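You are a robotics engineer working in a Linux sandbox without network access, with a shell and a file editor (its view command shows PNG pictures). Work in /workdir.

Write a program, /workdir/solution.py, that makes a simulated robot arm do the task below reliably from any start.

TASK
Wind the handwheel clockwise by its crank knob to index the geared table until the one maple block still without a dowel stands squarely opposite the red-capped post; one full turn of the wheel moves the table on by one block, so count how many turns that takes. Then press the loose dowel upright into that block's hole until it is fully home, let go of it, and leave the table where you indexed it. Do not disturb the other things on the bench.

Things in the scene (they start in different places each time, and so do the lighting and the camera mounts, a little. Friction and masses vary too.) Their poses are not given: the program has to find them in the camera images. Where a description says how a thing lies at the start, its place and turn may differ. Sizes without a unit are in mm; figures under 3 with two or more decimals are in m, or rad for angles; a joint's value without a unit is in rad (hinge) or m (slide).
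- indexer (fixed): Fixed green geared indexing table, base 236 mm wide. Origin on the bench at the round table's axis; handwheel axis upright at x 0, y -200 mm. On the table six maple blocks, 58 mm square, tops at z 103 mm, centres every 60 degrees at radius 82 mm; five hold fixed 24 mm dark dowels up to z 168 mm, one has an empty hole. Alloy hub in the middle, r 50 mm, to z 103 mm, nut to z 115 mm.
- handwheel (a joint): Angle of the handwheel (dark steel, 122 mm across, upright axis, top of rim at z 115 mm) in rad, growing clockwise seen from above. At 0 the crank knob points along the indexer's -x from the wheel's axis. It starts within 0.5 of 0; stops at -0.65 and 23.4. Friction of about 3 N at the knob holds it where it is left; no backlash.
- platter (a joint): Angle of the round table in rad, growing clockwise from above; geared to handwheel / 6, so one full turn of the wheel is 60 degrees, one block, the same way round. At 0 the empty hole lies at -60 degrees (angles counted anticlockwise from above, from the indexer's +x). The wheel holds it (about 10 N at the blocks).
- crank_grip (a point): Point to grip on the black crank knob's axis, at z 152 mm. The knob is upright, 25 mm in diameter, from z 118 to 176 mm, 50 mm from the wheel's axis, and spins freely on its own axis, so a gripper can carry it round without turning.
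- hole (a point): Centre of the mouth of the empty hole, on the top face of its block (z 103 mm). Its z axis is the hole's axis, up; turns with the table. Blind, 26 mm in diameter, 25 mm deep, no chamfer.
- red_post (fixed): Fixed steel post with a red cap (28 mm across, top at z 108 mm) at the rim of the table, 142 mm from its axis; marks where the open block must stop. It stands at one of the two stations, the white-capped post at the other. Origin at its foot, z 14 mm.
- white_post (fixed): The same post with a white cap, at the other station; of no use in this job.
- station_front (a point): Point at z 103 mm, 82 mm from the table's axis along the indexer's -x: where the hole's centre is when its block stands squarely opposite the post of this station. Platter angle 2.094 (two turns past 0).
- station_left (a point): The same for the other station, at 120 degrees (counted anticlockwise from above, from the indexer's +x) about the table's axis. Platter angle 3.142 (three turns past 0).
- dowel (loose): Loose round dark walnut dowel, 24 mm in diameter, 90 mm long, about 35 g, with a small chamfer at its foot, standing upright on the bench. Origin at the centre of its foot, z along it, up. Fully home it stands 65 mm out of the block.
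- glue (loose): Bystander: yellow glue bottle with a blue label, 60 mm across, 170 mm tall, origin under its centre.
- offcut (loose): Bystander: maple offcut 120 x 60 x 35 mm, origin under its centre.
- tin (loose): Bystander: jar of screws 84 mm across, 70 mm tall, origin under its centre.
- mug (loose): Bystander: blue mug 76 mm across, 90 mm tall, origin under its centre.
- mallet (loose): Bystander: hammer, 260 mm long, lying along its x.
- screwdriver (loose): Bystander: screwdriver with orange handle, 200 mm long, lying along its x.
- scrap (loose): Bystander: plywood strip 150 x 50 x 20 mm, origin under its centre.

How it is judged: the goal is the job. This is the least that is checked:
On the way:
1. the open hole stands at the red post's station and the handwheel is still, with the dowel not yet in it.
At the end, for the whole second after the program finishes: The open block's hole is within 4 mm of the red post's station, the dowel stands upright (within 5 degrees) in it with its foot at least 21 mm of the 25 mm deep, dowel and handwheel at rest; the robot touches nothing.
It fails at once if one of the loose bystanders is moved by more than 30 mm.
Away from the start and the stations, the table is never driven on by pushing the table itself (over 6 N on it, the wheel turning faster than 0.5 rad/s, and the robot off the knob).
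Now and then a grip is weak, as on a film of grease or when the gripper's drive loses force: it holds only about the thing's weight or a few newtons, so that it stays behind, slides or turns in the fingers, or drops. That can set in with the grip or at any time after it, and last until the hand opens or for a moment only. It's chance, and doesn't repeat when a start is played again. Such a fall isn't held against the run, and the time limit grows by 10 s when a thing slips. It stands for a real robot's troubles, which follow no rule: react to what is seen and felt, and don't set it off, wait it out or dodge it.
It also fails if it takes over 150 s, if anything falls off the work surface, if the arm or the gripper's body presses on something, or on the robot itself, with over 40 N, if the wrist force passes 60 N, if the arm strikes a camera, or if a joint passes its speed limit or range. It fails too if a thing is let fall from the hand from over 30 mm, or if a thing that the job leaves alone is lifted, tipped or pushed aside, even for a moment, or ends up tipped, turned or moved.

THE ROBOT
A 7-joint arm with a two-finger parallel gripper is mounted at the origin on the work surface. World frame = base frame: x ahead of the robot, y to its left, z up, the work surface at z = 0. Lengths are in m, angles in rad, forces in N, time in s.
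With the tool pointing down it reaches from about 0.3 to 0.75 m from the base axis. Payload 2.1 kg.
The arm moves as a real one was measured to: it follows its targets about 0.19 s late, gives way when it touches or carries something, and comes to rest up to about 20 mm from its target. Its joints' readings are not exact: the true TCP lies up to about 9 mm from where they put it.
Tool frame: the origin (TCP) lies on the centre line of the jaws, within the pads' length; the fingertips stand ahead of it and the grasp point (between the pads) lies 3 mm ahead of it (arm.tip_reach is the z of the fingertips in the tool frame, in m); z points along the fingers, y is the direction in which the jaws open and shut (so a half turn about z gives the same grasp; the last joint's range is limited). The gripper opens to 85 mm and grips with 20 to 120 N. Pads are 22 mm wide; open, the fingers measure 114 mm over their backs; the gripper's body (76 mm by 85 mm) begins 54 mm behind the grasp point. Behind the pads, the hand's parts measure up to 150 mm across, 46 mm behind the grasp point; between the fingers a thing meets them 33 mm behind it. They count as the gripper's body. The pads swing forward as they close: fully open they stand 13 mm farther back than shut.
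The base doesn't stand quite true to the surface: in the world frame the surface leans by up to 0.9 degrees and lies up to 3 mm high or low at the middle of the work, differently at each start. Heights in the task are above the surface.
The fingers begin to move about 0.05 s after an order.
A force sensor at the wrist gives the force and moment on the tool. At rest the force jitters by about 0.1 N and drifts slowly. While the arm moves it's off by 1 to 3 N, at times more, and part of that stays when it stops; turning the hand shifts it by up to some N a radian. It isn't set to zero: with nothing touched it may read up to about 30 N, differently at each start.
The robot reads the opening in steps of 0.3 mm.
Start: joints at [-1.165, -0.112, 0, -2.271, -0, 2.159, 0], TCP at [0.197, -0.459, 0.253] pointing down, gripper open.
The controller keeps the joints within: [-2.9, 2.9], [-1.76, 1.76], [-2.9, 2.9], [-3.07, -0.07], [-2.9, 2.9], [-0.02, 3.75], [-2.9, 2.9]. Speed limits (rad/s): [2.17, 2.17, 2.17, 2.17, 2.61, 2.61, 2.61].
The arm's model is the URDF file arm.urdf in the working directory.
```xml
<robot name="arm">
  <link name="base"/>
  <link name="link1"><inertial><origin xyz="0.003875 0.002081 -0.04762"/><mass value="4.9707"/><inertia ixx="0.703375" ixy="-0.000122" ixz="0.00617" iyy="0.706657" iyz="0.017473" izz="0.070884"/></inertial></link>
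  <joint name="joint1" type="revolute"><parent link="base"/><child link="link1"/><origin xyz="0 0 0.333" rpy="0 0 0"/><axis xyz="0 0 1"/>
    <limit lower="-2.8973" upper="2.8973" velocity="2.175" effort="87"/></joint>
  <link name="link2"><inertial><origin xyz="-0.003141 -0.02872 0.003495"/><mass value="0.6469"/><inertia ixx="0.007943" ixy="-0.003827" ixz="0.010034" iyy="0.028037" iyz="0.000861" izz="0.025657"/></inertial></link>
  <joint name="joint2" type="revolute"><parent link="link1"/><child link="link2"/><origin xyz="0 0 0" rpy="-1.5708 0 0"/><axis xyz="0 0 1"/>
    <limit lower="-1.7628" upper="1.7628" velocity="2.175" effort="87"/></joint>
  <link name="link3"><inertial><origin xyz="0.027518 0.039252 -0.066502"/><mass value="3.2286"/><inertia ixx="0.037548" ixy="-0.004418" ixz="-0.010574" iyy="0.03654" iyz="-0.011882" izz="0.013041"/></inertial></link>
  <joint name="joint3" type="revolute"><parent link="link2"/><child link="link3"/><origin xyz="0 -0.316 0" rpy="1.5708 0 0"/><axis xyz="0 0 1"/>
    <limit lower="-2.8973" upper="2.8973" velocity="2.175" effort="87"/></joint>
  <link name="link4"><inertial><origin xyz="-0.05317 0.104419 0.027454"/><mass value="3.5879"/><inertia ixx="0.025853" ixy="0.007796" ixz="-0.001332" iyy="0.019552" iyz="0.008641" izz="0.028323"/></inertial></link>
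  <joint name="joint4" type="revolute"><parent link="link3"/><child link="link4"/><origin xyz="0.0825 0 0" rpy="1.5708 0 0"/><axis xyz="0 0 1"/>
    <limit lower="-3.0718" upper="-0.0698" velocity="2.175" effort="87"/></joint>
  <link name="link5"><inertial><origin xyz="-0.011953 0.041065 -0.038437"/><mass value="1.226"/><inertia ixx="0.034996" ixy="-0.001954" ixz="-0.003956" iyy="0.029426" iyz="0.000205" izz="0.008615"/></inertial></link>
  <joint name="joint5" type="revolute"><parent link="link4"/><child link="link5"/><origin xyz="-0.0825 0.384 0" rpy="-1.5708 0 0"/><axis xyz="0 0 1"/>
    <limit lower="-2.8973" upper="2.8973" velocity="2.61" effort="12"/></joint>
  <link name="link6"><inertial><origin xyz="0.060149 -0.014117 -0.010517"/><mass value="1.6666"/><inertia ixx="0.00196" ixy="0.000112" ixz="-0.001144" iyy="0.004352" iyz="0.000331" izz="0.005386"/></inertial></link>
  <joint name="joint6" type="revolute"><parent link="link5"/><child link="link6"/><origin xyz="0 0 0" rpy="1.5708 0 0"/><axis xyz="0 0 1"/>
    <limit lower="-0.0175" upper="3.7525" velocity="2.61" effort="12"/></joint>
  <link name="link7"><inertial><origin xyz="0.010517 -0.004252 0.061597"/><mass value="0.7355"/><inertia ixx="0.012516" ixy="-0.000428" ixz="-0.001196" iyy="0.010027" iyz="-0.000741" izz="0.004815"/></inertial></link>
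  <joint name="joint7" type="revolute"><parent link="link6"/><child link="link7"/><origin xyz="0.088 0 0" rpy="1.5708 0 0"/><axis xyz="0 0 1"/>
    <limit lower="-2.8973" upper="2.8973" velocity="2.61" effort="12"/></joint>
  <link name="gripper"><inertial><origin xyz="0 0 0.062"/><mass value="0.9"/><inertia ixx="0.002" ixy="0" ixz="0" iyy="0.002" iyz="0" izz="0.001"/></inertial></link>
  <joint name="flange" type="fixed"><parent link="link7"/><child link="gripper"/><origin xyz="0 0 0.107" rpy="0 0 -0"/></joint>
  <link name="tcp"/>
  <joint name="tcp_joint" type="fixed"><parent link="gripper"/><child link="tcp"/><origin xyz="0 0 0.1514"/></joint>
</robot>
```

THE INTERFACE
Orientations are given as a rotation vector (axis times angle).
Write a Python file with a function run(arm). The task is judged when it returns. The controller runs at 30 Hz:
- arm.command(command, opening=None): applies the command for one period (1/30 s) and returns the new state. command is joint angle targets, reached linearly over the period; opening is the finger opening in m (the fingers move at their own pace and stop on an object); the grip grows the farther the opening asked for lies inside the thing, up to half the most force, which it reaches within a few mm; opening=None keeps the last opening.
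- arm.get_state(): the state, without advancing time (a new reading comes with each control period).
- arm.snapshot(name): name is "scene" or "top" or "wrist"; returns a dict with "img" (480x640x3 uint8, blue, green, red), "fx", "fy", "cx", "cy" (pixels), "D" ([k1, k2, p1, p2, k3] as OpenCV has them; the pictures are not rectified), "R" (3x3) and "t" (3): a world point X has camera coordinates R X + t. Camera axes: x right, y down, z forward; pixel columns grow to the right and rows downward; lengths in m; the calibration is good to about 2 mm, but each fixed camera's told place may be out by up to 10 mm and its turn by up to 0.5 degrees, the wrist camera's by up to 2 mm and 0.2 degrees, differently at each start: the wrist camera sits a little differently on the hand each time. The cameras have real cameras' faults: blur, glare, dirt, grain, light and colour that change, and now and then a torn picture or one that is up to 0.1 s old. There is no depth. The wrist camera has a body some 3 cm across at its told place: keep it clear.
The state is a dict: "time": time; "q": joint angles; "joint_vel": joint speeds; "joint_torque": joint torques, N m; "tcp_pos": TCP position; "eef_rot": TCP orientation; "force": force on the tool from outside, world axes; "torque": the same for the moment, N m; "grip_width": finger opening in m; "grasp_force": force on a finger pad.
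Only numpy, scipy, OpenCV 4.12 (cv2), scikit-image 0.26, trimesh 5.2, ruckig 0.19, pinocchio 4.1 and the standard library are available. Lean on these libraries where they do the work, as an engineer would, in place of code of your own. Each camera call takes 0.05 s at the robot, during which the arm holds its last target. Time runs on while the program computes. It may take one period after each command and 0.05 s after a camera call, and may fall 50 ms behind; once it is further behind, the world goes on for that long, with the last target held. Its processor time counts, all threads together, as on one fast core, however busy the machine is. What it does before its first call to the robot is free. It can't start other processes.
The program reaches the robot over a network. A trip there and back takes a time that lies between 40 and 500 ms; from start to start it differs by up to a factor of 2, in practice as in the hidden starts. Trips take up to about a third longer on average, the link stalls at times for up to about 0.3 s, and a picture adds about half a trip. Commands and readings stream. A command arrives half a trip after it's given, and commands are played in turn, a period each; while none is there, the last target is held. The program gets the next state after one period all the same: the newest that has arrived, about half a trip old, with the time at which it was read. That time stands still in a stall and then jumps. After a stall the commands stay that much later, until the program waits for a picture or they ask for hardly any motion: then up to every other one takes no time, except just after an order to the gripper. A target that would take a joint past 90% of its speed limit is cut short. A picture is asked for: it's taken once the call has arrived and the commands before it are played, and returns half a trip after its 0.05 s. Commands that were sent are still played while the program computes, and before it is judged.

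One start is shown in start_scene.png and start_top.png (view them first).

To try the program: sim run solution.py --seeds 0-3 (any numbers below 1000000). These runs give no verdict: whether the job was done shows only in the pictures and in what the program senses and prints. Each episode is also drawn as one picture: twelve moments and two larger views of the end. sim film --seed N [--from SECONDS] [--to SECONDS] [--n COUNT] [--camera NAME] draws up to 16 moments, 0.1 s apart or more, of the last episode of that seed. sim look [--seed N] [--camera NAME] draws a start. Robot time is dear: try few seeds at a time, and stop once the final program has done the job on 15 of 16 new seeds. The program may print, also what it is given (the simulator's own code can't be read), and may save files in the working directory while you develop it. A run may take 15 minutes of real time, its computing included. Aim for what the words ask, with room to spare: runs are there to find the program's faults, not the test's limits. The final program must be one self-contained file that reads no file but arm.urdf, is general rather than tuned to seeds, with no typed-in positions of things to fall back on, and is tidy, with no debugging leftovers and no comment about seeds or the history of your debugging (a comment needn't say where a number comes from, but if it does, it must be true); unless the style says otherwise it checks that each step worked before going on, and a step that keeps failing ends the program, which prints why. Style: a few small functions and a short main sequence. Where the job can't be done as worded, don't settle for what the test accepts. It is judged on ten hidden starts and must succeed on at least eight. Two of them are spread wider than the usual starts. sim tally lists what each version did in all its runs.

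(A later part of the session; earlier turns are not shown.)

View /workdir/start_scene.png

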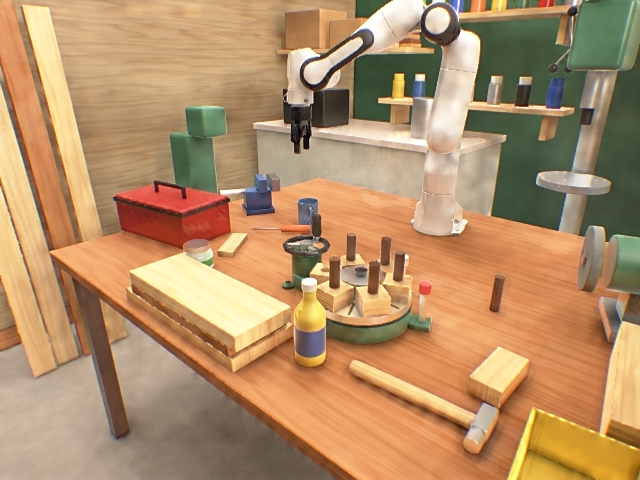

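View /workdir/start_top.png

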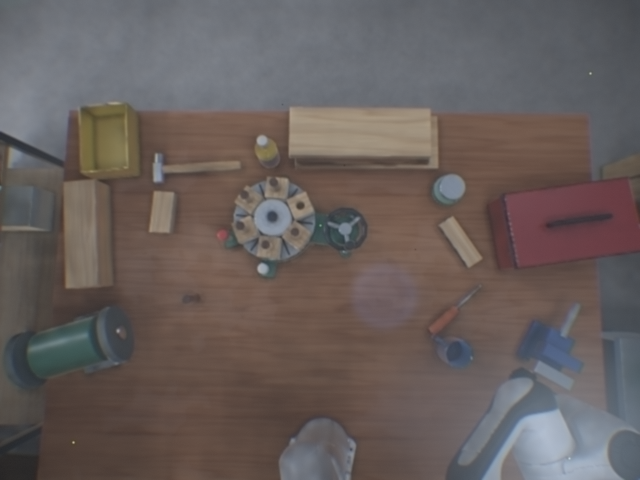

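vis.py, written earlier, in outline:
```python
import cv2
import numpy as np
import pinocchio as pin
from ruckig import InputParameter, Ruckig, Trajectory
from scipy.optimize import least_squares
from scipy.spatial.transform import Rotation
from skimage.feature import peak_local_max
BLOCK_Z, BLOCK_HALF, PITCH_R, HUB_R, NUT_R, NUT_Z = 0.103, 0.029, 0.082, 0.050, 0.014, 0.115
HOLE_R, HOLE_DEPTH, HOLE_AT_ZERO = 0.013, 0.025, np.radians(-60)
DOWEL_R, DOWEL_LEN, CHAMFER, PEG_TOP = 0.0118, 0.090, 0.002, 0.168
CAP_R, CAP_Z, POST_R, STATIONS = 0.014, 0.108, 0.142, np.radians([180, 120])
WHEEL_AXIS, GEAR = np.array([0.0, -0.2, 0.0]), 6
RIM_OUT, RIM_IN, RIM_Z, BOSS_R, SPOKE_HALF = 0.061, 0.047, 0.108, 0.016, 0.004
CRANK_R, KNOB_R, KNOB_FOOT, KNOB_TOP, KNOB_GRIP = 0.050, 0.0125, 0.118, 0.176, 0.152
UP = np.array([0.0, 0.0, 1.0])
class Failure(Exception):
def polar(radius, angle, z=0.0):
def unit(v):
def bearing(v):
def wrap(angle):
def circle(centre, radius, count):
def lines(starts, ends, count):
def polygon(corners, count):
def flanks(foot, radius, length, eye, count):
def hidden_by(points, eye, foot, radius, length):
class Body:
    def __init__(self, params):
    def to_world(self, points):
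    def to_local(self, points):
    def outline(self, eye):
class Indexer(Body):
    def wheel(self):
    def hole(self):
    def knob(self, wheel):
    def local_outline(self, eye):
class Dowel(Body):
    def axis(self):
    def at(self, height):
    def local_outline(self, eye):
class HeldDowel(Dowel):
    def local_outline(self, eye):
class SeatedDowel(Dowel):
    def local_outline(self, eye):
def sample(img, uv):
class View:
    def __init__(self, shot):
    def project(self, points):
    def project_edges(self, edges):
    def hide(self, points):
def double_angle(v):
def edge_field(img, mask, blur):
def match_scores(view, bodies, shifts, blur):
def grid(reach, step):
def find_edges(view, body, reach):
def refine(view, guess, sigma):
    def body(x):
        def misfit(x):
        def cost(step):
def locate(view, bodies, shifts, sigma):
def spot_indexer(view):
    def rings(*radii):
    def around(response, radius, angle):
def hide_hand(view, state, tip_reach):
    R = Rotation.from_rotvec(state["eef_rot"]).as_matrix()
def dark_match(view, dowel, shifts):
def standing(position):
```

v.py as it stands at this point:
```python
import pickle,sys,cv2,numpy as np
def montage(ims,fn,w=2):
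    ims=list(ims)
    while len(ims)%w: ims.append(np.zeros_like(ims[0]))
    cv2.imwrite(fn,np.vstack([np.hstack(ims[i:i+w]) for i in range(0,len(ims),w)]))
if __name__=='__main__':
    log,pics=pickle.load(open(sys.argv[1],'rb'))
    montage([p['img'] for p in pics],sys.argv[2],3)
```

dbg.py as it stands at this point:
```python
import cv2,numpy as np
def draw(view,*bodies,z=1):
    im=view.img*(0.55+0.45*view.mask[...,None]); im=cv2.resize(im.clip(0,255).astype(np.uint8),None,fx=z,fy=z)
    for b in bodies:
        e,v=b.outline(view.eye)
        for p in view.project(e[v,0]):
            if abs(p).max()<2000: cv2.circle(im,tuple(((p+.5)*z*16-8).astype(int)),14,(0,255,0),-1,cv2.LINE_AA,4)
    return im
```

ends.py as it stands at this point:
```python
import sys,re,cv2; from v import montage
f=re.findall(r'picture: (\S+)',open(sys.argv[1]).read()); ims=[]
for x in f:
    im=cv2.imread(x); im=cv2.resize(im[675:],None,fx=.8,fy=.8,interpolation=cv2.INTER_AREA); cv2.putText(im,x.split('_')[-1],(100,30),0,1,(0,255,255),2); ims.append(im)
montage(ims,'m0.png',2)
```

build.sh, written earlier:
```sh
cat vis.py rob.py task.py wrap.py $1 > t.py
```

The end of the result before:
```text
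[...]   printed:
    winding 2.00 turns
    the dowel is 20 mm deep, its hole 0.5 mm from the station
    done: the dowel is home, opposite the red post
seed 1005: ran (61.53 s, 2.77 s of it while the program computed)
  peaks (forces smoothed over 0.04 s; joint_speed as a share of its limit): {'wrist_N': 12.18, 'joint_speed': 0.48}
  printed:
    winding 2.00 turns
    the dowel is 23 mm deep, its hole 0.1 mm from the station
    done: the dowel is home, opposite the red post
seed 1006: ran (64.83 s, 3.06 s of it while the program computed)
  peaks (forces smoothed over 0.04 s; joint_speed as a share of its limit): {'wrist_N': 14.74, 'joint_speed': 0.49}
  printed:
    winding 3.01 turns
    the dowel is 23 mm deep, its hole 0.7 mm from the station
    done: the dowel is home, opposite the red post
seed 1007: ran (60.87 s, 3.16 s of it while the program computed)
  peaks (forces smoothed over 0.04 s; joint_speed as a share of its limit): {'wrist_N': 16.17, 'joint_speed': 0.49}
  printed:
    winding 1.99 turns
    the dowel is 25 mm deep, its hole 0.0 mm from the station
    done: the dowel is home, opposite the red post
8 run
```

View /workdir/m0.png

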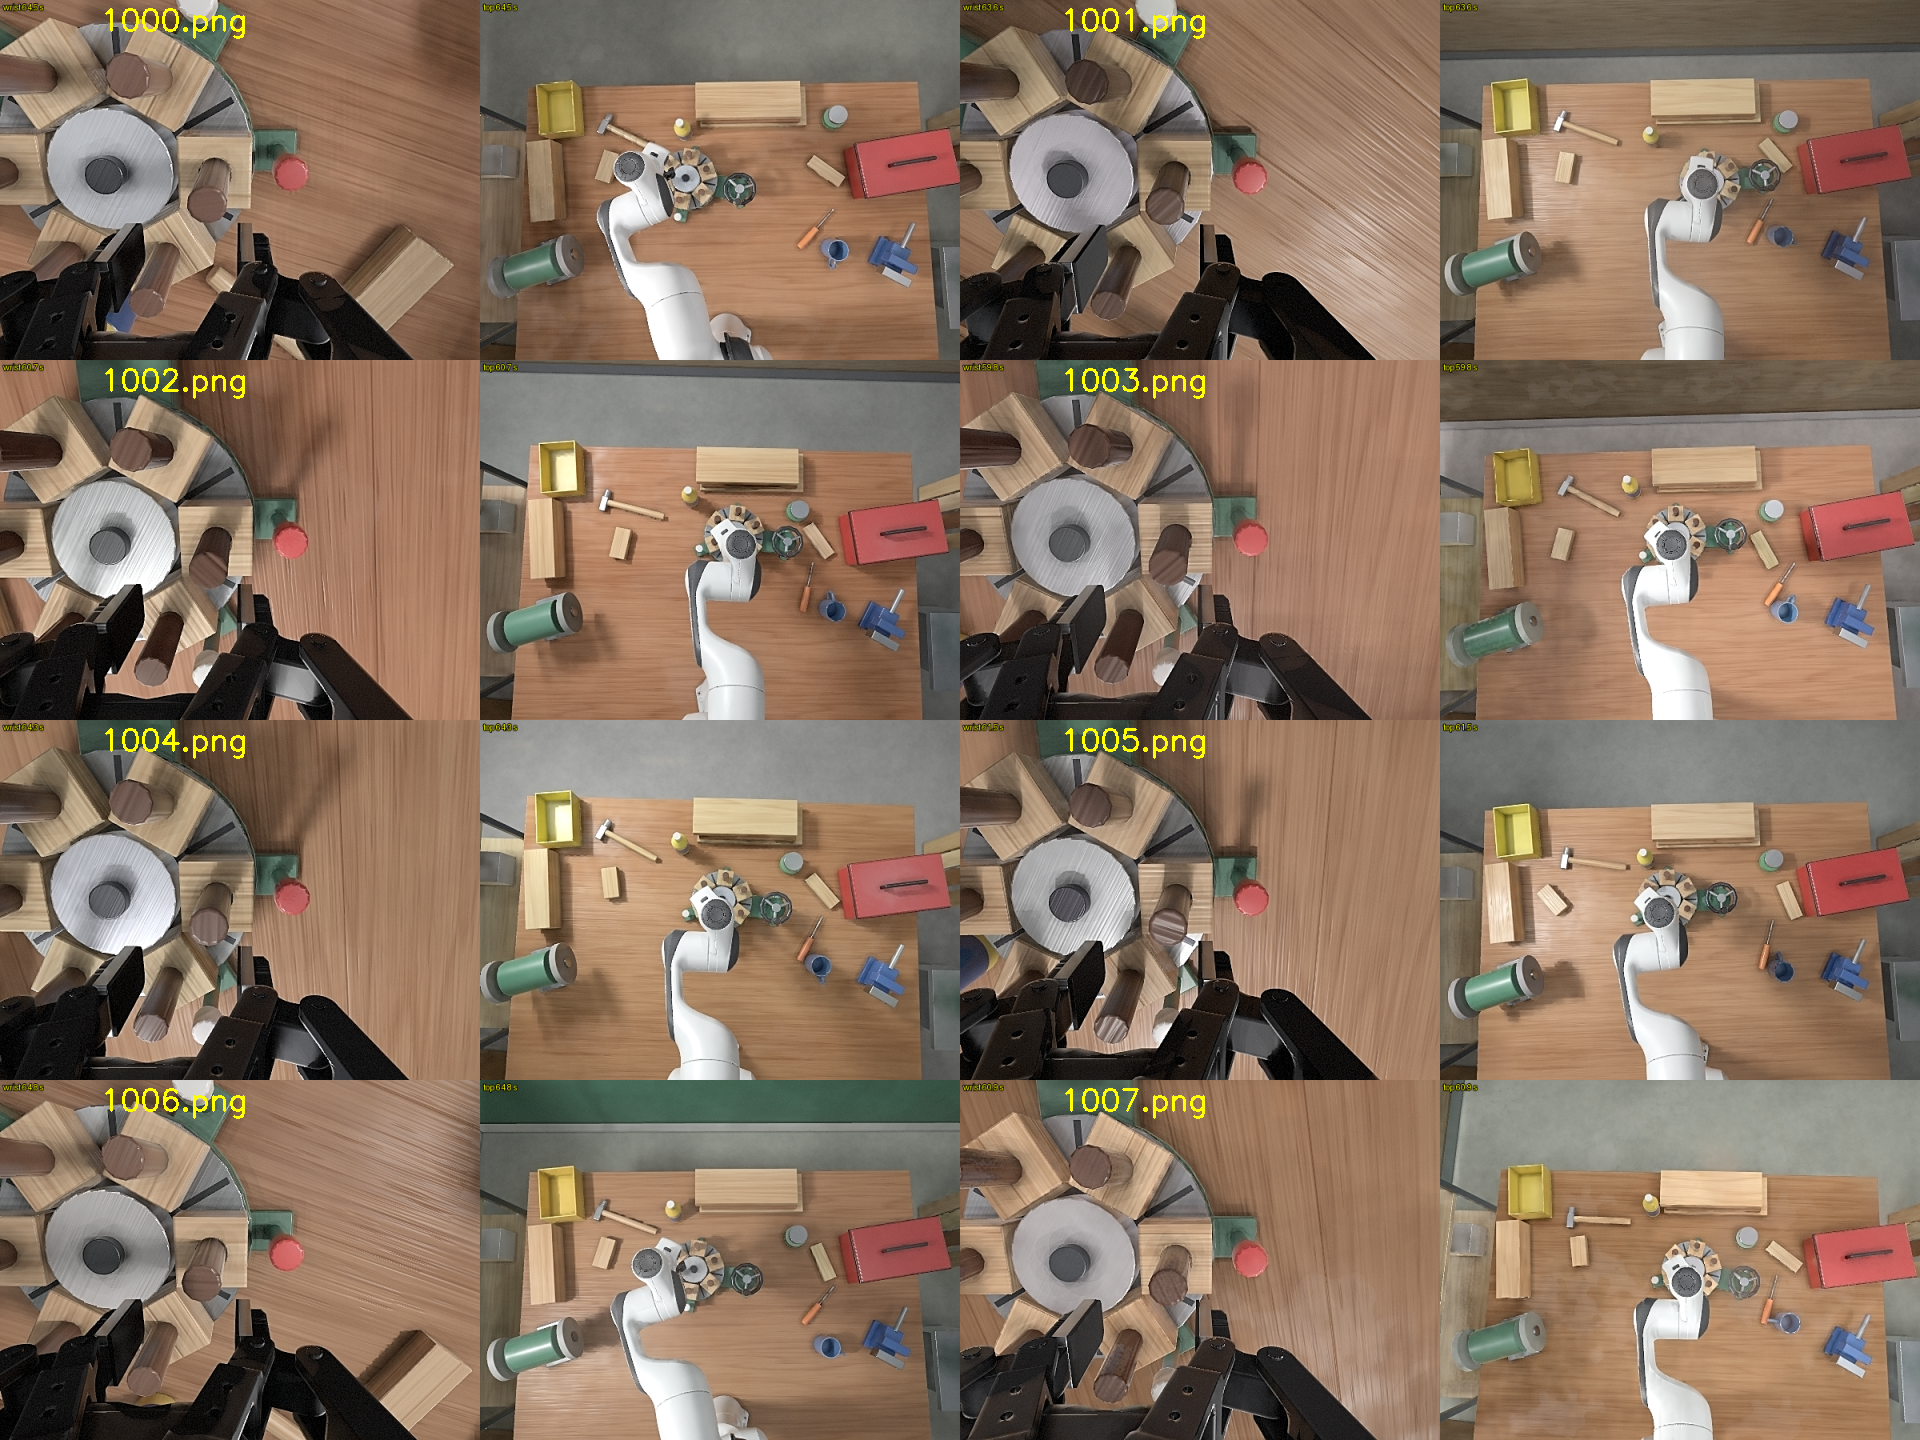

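```bash
cd /workdir; sh build.sh; sim run t.py --seeds 1004 > o5.txt; tail -16 o5.txt | cut -c1-150; cat > a17.py <<'E'
import pickle,sys,glob; from vis import *
import vis; vis.note=lambda *a:None
from v import montage; from dbg import draw
for f in sys.argv[1:]:
    L,S,N=pickle.load(open(f,'rb'))
    k=[k for t,k,ty,p in N if ty=='SeatedDowel'][0]; I=[Indexer(p) for t,kk,ty,p in N if kk==k and ty=='Indexer'][0]
    v=View(S[k]); hide_hand(v,S[k]['state'],.022); out=[]; ds=[]
    for b in (0,1):
      c=I.to_world(polar(PITCH_R,HOLE_AT_ZERO-I.wheel/6+b*np.pi/3,BLOCK_Z))
      for sg in ((0.0005,0.0005,0.004,1e-6,.01,.01),(0.002,0.002,0.004,1e-6,.02,.02)):
        d,sc=locate(v,[SeatedDowel([*(c-dd*UP),*I.params[3:6]]) for dd in np.arange(0.015,.031,.0025)],grid(.001,.001),sg); out.append('%.1f(%.2f)'%(1e3*(c-d.origin)[2],sc))
      ds.append(d)
    print(f,'loose',out[:2],'fixed',out[2:])
cv2.imwrite('m0.png',draw(v,*ds,z=2))
E
python a17.py d/r_92954.pkl d/r_42768.pkl d/r_49630.pkl d/r_82134.pkl d/r_73716.pkl $(grep -o 'd/r_.*pkl' o5.txt)
```

```text
    42.1 locate #10 [ 0.478   0.3301  0.0057  0.      0.0201 -0.0157] 0.3366
    44.0 grip #11  0.0226 58.6218
    49.2 locate #12 [0.4829 0.0019 0.1495 0.     0.     0.    ] 0.4874
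       held 0.06895194924599417 [-0.0005  0.002   0.0689]
    49.2 locate #12 [ 0.5633 -0.0162  0.0023 -0.1196 -0.0004 -0.0162 12.5916] 0.4185
    51.8 lower #13  0.013 [-0.      0.0011  0.0129] [0.1619 0.2572 0.1972] 58.6334
    53.7 lower #14  0.009 [0.0002 0.0005 0.0098] [-0.0907 -0.2032 -0.0713] 58.6353
    56.4 lower #15  -0.014 [ 0.0001 -0.     -0.0143] [ 0.1276 -0.1059  0.2281] 58.7515
    59.0 lower #16  -0.037 [ 0.0004 -0.0001 -0.0239] [-4.5272  0.3515 11.6924] 59.6469
    62.5 locate #17 [ 0.5633 -0.0148  0.0024 -0.1184  0.0158 -0.0158 12.5987] 0.3695
    62.5 locate #17 [ 0.481  -0.0054  0.0837 -0.1184  0.0308 -0.0219] 0.3953
    the dowel is 20 mm deep, its hole 0.4 mm from the station
    done: the dowel is home, opposite the red post
    d/r_20536.pkl
seed 1004 drawn, picture: /workdir/pics/film_61_1004.png
1 run
d/r_92954.pkl loose ['21.3(0.42)', '22.9(0.44)'] fixed ['24.9(0.39)', '25.0(0.39)']
d/r_42768.pkl loose ['22.6(0.43)', '22.3(0.43)'] fixed ['26.4(0.38)', '26.7(0.40)']
d/r_49630.pkl loose ['22.3(0.50)', '22.2(0.51)'] fixed ['26.8(0.44)', '26.8(0.45)']
d/r_82134.pkl loose ['22.3(0.48)', '22.3(0.48)'] fixed ['26.1(0.31)', '26.6(0.32)']
d/r_73716.pkl loose ['20.7(0.47)', '20.9(0.48)'] fixed ['24.0(0.37)', '24.0(0.37)']
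d/r_20536.pkl loose ['20.4(0.40)', '20.0(0.40)'] fixed ['26.7(0.42)', '27.4(0.42)']
```

```bash
cd /workdir; cat > inj2.py <<'E'

_press=press_in; _seated=seated
def press_in(robot,hole,foot):
    d=_press(robot,hole,foot); z0=robot.position[2]
    for k in range(2):
        robot.move(robot.pose()[0]-0.007*UP,speed=.02); robot.look(); print('HARDER moved mm',1e3*(z0-robot.position[2]),robot.load)
    robot.move(robot.pose()[0]+0.014*UP,speed=.02)
    return d
def seated(robot,indexer,station):
    r=_seated(robot,indexer,station); R=robot.pose()[1]
    for a,b in ((-.02,-.05),(-.02,.07),(.05,.0),(-.05,.02)):
        robot.move(indexer.hole()+.15*UP+a*R[:,0]+b*R[:,1]); see_indexer(robot,[indexer],grid(.012,.001),NEAR_SIGMA)
    return r
E
sh build.sh inj2.py; sim run t.py --seeds 1004 > o5.txt; tail -17 o5.txt | cut -c1-150; cat > a18.py <<'E'
import pickle,sys,glob; from vis import *
import vis; vis.note=lambda *a:None
np.set_printoptions(precision=2,suppress=True)
class Top(Body):
    def local_outline(s,eye): return circle(0*UP,s.params[6],48),np.ones(48,bool)
L,S,N=pickle.load(open('d/r_20536.pkl','rb'))
Is=[(k,Indexer(p)) for t,k,ty,p in N if ty=='Indexer'][-5:]
for b in (0,1):
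    A=[];B=[];rs=[]
    for k,I in Is:
        v=View(S[k]); hide_hand(v,S[k]['state'],.022)
        c=I.to_world(polar(PITCH_R,HOLE_AT_ZERO-I.wheel/6+b*np.pi/3,PEG_TOP))
        try: d,sc=locate(v,[Top([*c,0,*I.params[4:6],.0118])],grid(.005,.0005),(.002,.002,1e-6,1e-6,1e-6,1e-6,.0005))
        except Failure: continue
        if sc<.3: continue
        e=I.to_local(v.eye); u=unit(I.to_local(d.origin)-e); P=np.eye(3)-np.outer(u,u); A.append(P); B.append(P@e); rs.append(d.params[6]*1e3)
    x=np.linalg.lstsq(np.vstack(A),np.concatenate(B),rcond=None)[0]
    print('loose' if b==0 else 'fixed',1e3*x,'radii',np.array(rs),'resid',1e3*np.abs(np.vstack(A)@x-np.concatenate(B)).max())
E
python a18.py
```

```text
    52.1 lower #13  0.013 [0.     0.0011 0.013 ] [-0.0721 -0.0748  0.2603] 58.6418
    53.9 lower #14  0.009 [0.0001 0.0001 0.0098] [ 0.0588  0.1038 -0.2209] 58.6423
    56.5 lower #15  -0.014 [ 0.0001  0.0004 -0.0143] [ 0.0276 -0.1709  0.1636] 58.6451
    59.2 lower #16  -0.037 [ 0.0007  0.0003 -0.0242] [-4.0244  0.3557 10.6054] 59.6896
    HARDER moved mm 0.1532947347092084 [-6.4719  0.558  17.0431]
    HARDER moved mm 0.24894489366655836 [-8.7305  0.6004 22.9333]
    68.6 locate #19 [ 0.5634 -0.0146  0.0022 -0.1195  0.018  -0.0161 12.5929] 0.3671
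    68.6 locate #19 [ 0.481  -0.0054  0.084  -0.1195  0.0311 -0.023 ] 0.382
    the dowel is 20 mm deep, its hole 0.4 mm from the station
    71.0 locate #20 [ 0.5626 -0.0158  0.005  -0.1151  0.0112 -0.017  12.6478] 0.3946
    73.6 locate #21 [ 0.5622 -0.0175  0.0031 -0.1289  0.0067 -0.0151 12.5449] 0.4071
    76.3 locate #22 [ 0.5624 -0.0165  0.0038 -0.1261  0.0009 -0.0082 12.5593] 0.3905
    78.8 locate #23 [ 0.5631 -0.0156  0.0028 -0.1177  0.0161 -0.0205 12.6107] 0.4302
    done: the dowel is home, opposite the red post
    d/r_20536.pkl
seed 1004 drawn, picture: /workdir/pics/film_62_1004.png
1 run
loose [-81.93   0.05 171.51] radii [12.21 11.86 11.91 11.76 11.81] resid 1.0722686785584608
fixed [-41.13 -70.71 166.68] radii [11.82 11.14 11.57 11.73] resid 1.089110345776266
```

```bash
cd /workdir; cat > inj2.py <<'E'

_seated=seated
def seated(robot,indexer,station):
    r=_seated(robot,indexer,station); robot.set_opening(0.0,.5)
    for b in (-1,0,1):
        c=indexer.to_world(polar(PITCH_R,station+b*np.pi/3,PEG_TOP+.022))
        robot.move(c+.025*UP); robot.look(); robot.tare(); robot.move(c-.008*UP,speed=.03); robot.look()
        print('TOUCH',b,1e3*indexer.to_local(robot.position),robot.load); robot.move(c+.03*UP)
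    return r
E
sh build.sh inj2.py; sim run t.py --seeds 1004 | tail -9
```

```text
    62.5 locate #17 [ 0.481  -0.0054  0.0835 -0.1197  0.0303 -0.0225] 0.3983
    the dowel is 21 mm deep, its hole 0.3 mm from the station
    TOUCH -1 [-40.3441  71.9551 191.7423] [-2.5409  0.2407  7.4067]
    TOUCH 0 [-80.9668  -1.8983 191.125 ] [-1.4325  0.0355  5.8194]
    TOUCH 1 [-41.5262 -72.2154 189.9371] [-2.7766  0.4643  5.8569]
    done: the dowel is home, opposite the red post
    d/r_20536.pkl
seed 1004 drawn, picture: /workdir/pics/film_63_1004.png
1 run
```

```bash
cd /workdir; sim run solution.py --seeds 1008-1015 > o6.txt; grep -v drawn o6.txt; python ends.py o6.txt; sim tally | tail -30
```

View /workdir/m0.png

```text
seed 1008: ran (64.2 s, 3.42 s of it while the program computed)
  peaks (forces smoothed over 0.04 s; joint_speed as a share of its limit): {'wrist_N': 12.76, 'joint_speed': 0.48}
  printed:
    winding 1.94 turns
    the grip is empty or weak
    the dowel is 23 mm deep, its hole 0.4 mm from the station
    done: the dowel is home, opposite the red post
seed 1009: ran (61.48 s, 3.66 s of it while the program computed)
  peaks (forces smoothed over 0.04 s; joint_speed as a share of its limit): {'wrist_N': 13.78, 'joint_speed': 0.48}
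  printed:
    winding 2.04 turns
    the dowel is 24 mm deep, its hole 0.7 mm from the station
    done: the dowel is home, opposite the red post
seed 1010: ran (66.19 s, 3.46 s of it while the program computed)
  peaks (forces smoothed over 0.04 s; joint_speed as a share of its limit): {'wrist_N': 8.98, 'joint_speed': 0.48}
  printed:
    winding 1.92 turns
    the dowel is 24 mm deep, its hole 1.1 mm from the station
    done: the dowel is home, opposite the red post
seed 1011: ran (63.37 s, 3.83 s of it while the program computed)
  peaks (forces smoothed over 0.04 s; joint_speed as a share of its limit): {'wrist_N': 16.87, 'joint_speed': 0.48}
  printed:
    winding 1.97 turns
    the dowel is 22 mm deep, its hole 0.3 mm from the station
    done: the dowel is home, opposite the red post
seed 1012: ran (62.0 s, 3.42 s of it while the program computed)
  peaks (forces smoothed over 0.04 s; joint_speed as a share of its limit): {'wrist_N': 16.63, 'joint_speed': 0.48}
  printed:
    winding 1.95 turns
    the dowel is 25 mm deep, its hole 0.8 mm from the station
    done: the dowel is home, opposite the red post
seed 1013: ran (68.13 s, 3.97 s of it while the program computed)
  peaks (forces smoothed over 0.04 s; joint_speed as a share of its limit): {'wrist_N': 12.54, 'joint_speed': 0.5}
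  printed:
    winding 3.04 turns
    stopped: no standing dowel is to be seen
seed 1014: ran (63.69 s, 3.48 s of it while the program computed)
  peaks (forces smoothed over 0.04 s; joint_speed as a share of its limit): {'wrist_N': 13.88, 'joint_speed': 0.48}
  printed:
    winding 1.99 turns
    the dowel is 23 mm deep, its hole 0.2 mm from the station
    done: the dowel is home, opposite the red post
seed 1015: ran (65.57 s, 3.44 s of it while the program computed)
  peaks (forces smoothed over 0.04 s; joint_speed as a share of its limit): {'wrist_N': 9.82, 'joint_speed': 0.49}
  printed:
    winding 2.97 turns
    the dowel is 23 mm deep, its hole 0.3 mm from the station
    done: the dowel is home, opposite the red post
8 run
version 1, p0.py: 1 runs, on seeds 0; peak wrist force 0 N, highest fall 0 mm, largest shift of a thing to be left alone 0 mm
version 2, p1.py: 3 runs, on seeds 0-2; peak wrist force 1 N, highest fall 0 mm, largest shift of a thing to be left alone 0 mm
version 3, p2.py: 24 runs, on seeds 10-33; peak wrist force 0 N, highest fall 0 mm, largest shift of a thing to be left alone 0 mm
version 4, t.py: 1 runs, on seeds 0; peak wrist force 30 N, highest fall 0 mm, largest shift of a thing to be left alone 0 mm
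version 5, t.py: 4 runs, on seeds 0-3; peak wrist force 15 N, highest fall 0 mm, largest shift of a thing to be left alone 0 mm
version 6, t.py: 8 runs, on seeds 3-10; peak wrist force 20 N, highest fall 88 mm, largest shift of a thing to be left alone 0 mm
version 7, t.py: 8 runs, on seeds 6-7,11-16; peak wrist force 16 N, highest fall 0 mm, largest shift of a thing to be left alone 0 mm
version 8, t.py: 3 runs, on seeds 22-24; peak wrist force 18 N, highest fall 0 mm, largest shift of a thing to be left alone 0 mm
version 9, solution.py as it stands: 16 runs, on seeds 1000-1015; peak wrist force 17 N, highest fall 0 mm, largest shift of a thing to be left alone 0 mm
version 10, t.py: 1 runs, on seeds 1004; peak wrist force 14 N, highest fall 0 mm, largest shift of a thing to be left alone 0 mm
version 11, t.py: 1 runs, on seeds 1004; peak wrist force 24 N, highest fall 0 mm, largest shift of a thing to be left alone 0 mm
version 12, t.py: 1 runs, on seeds 1004; peak wrist force 14 N, highest fall 0 mm, largest shift of a thing to be left alone 0 mm
```

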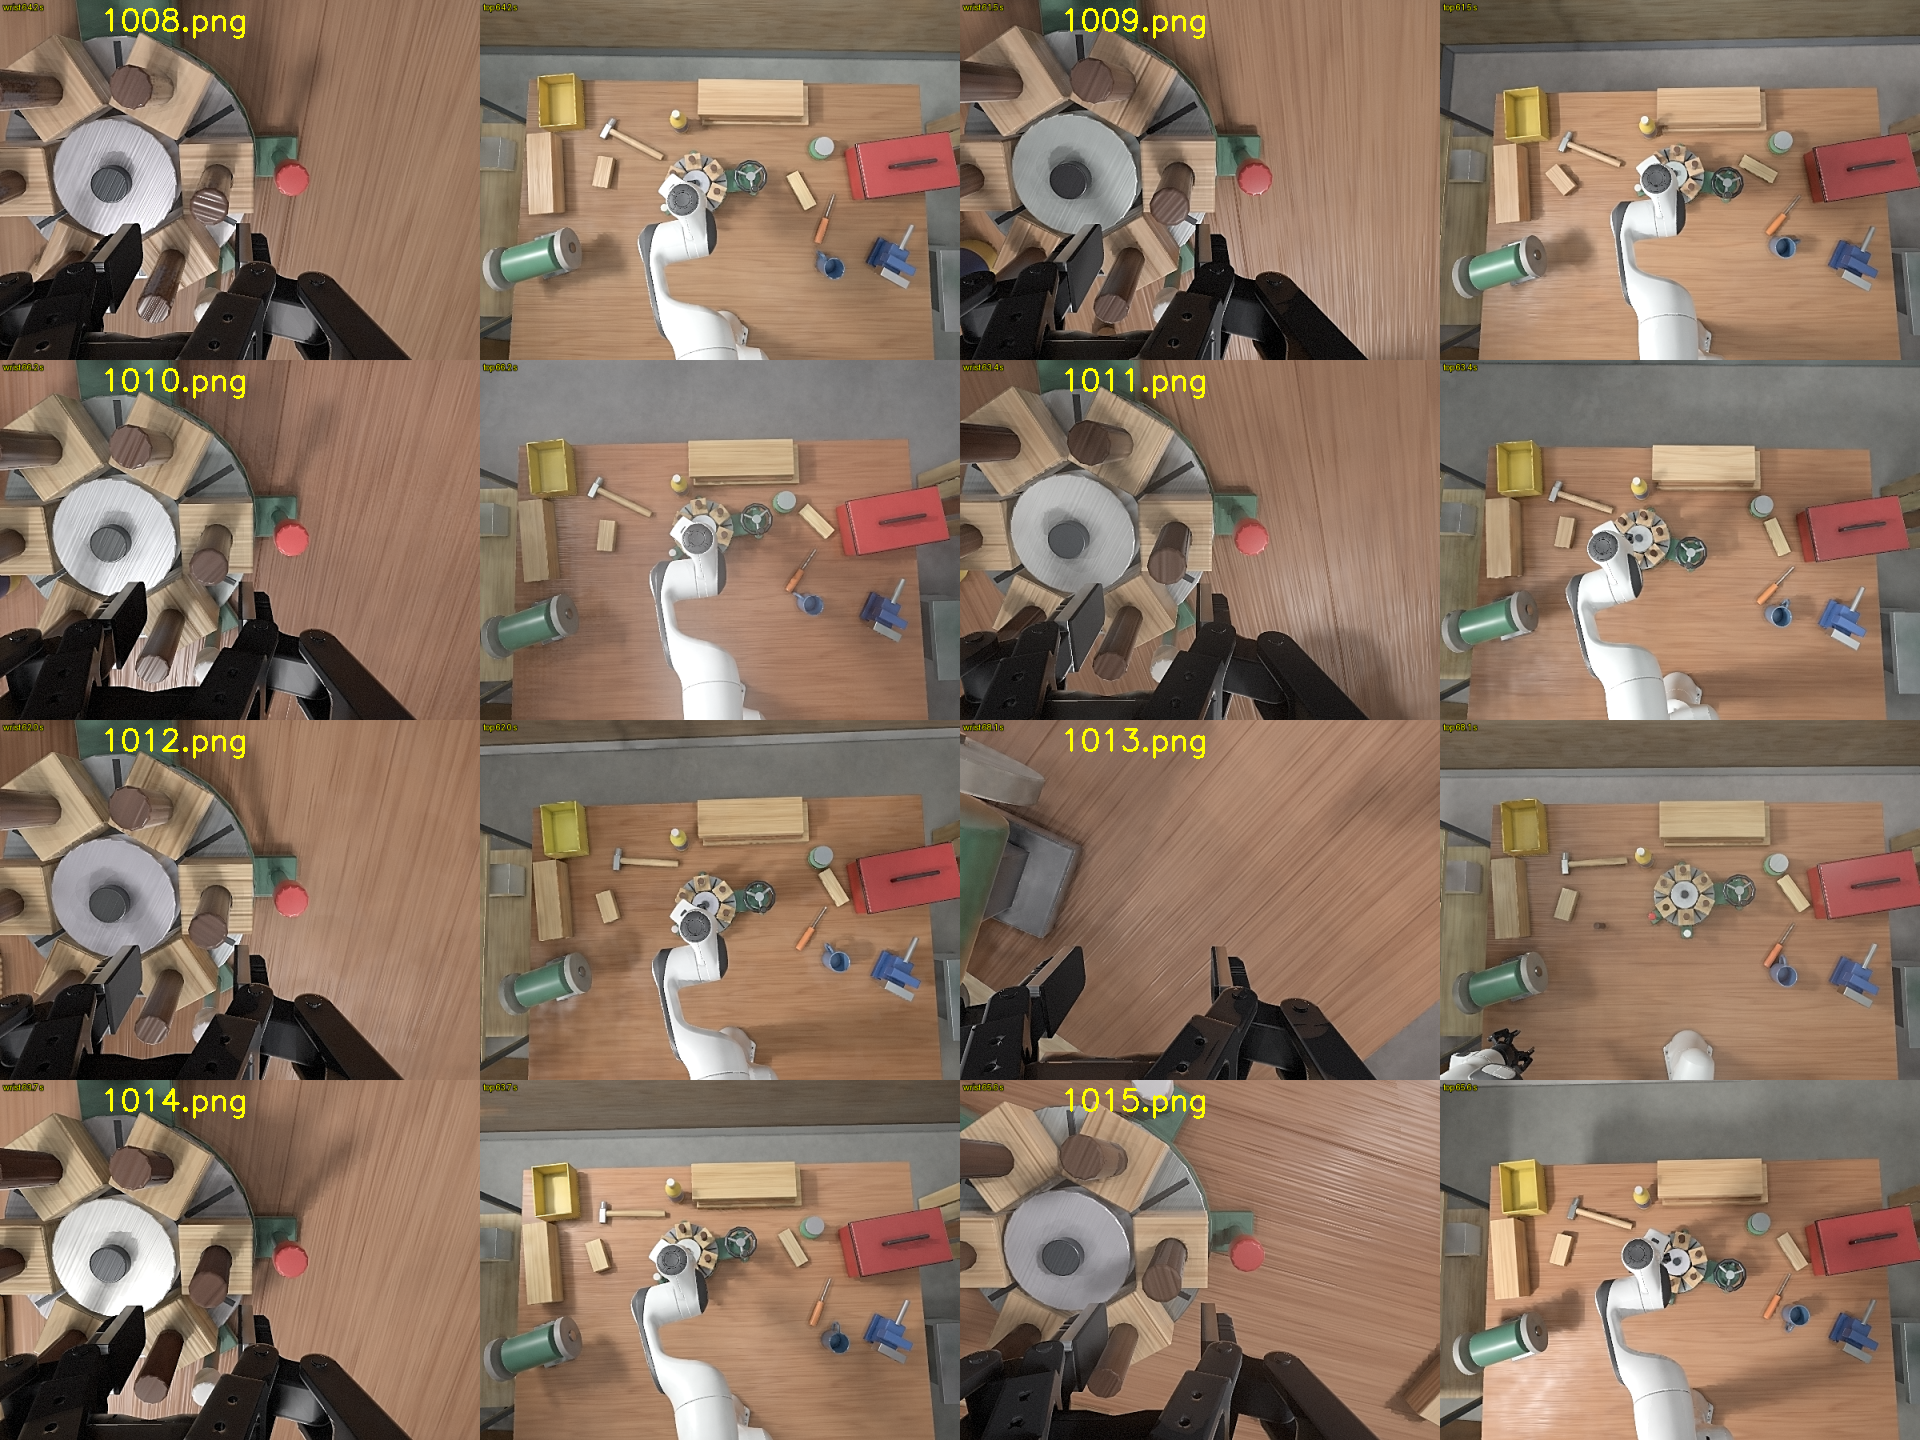

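```bash
cd /workdir; cp $(sim film --seed 1013 --from 36 --to 66 --n 16 --camera wrist | grep -o '/workdir/\S*png') m1.png; cp $(sim look --seed 1013 | grep -o '/workdir/\S*png') m2.png; grep -nE "seed|note\(|DBG|open\(" solution.py; wc -l solution.py
```

View /workdir/m1.png

```text
781 solution.py
```

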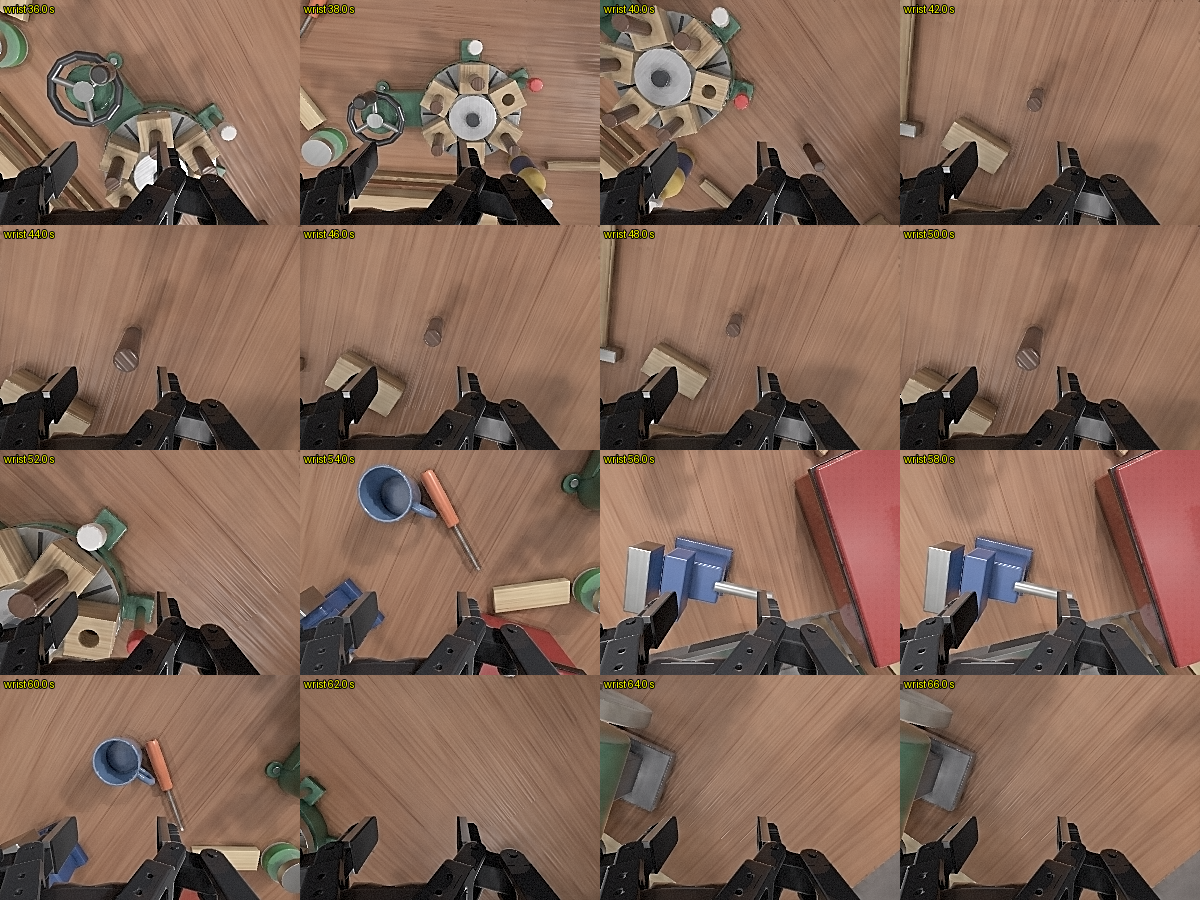

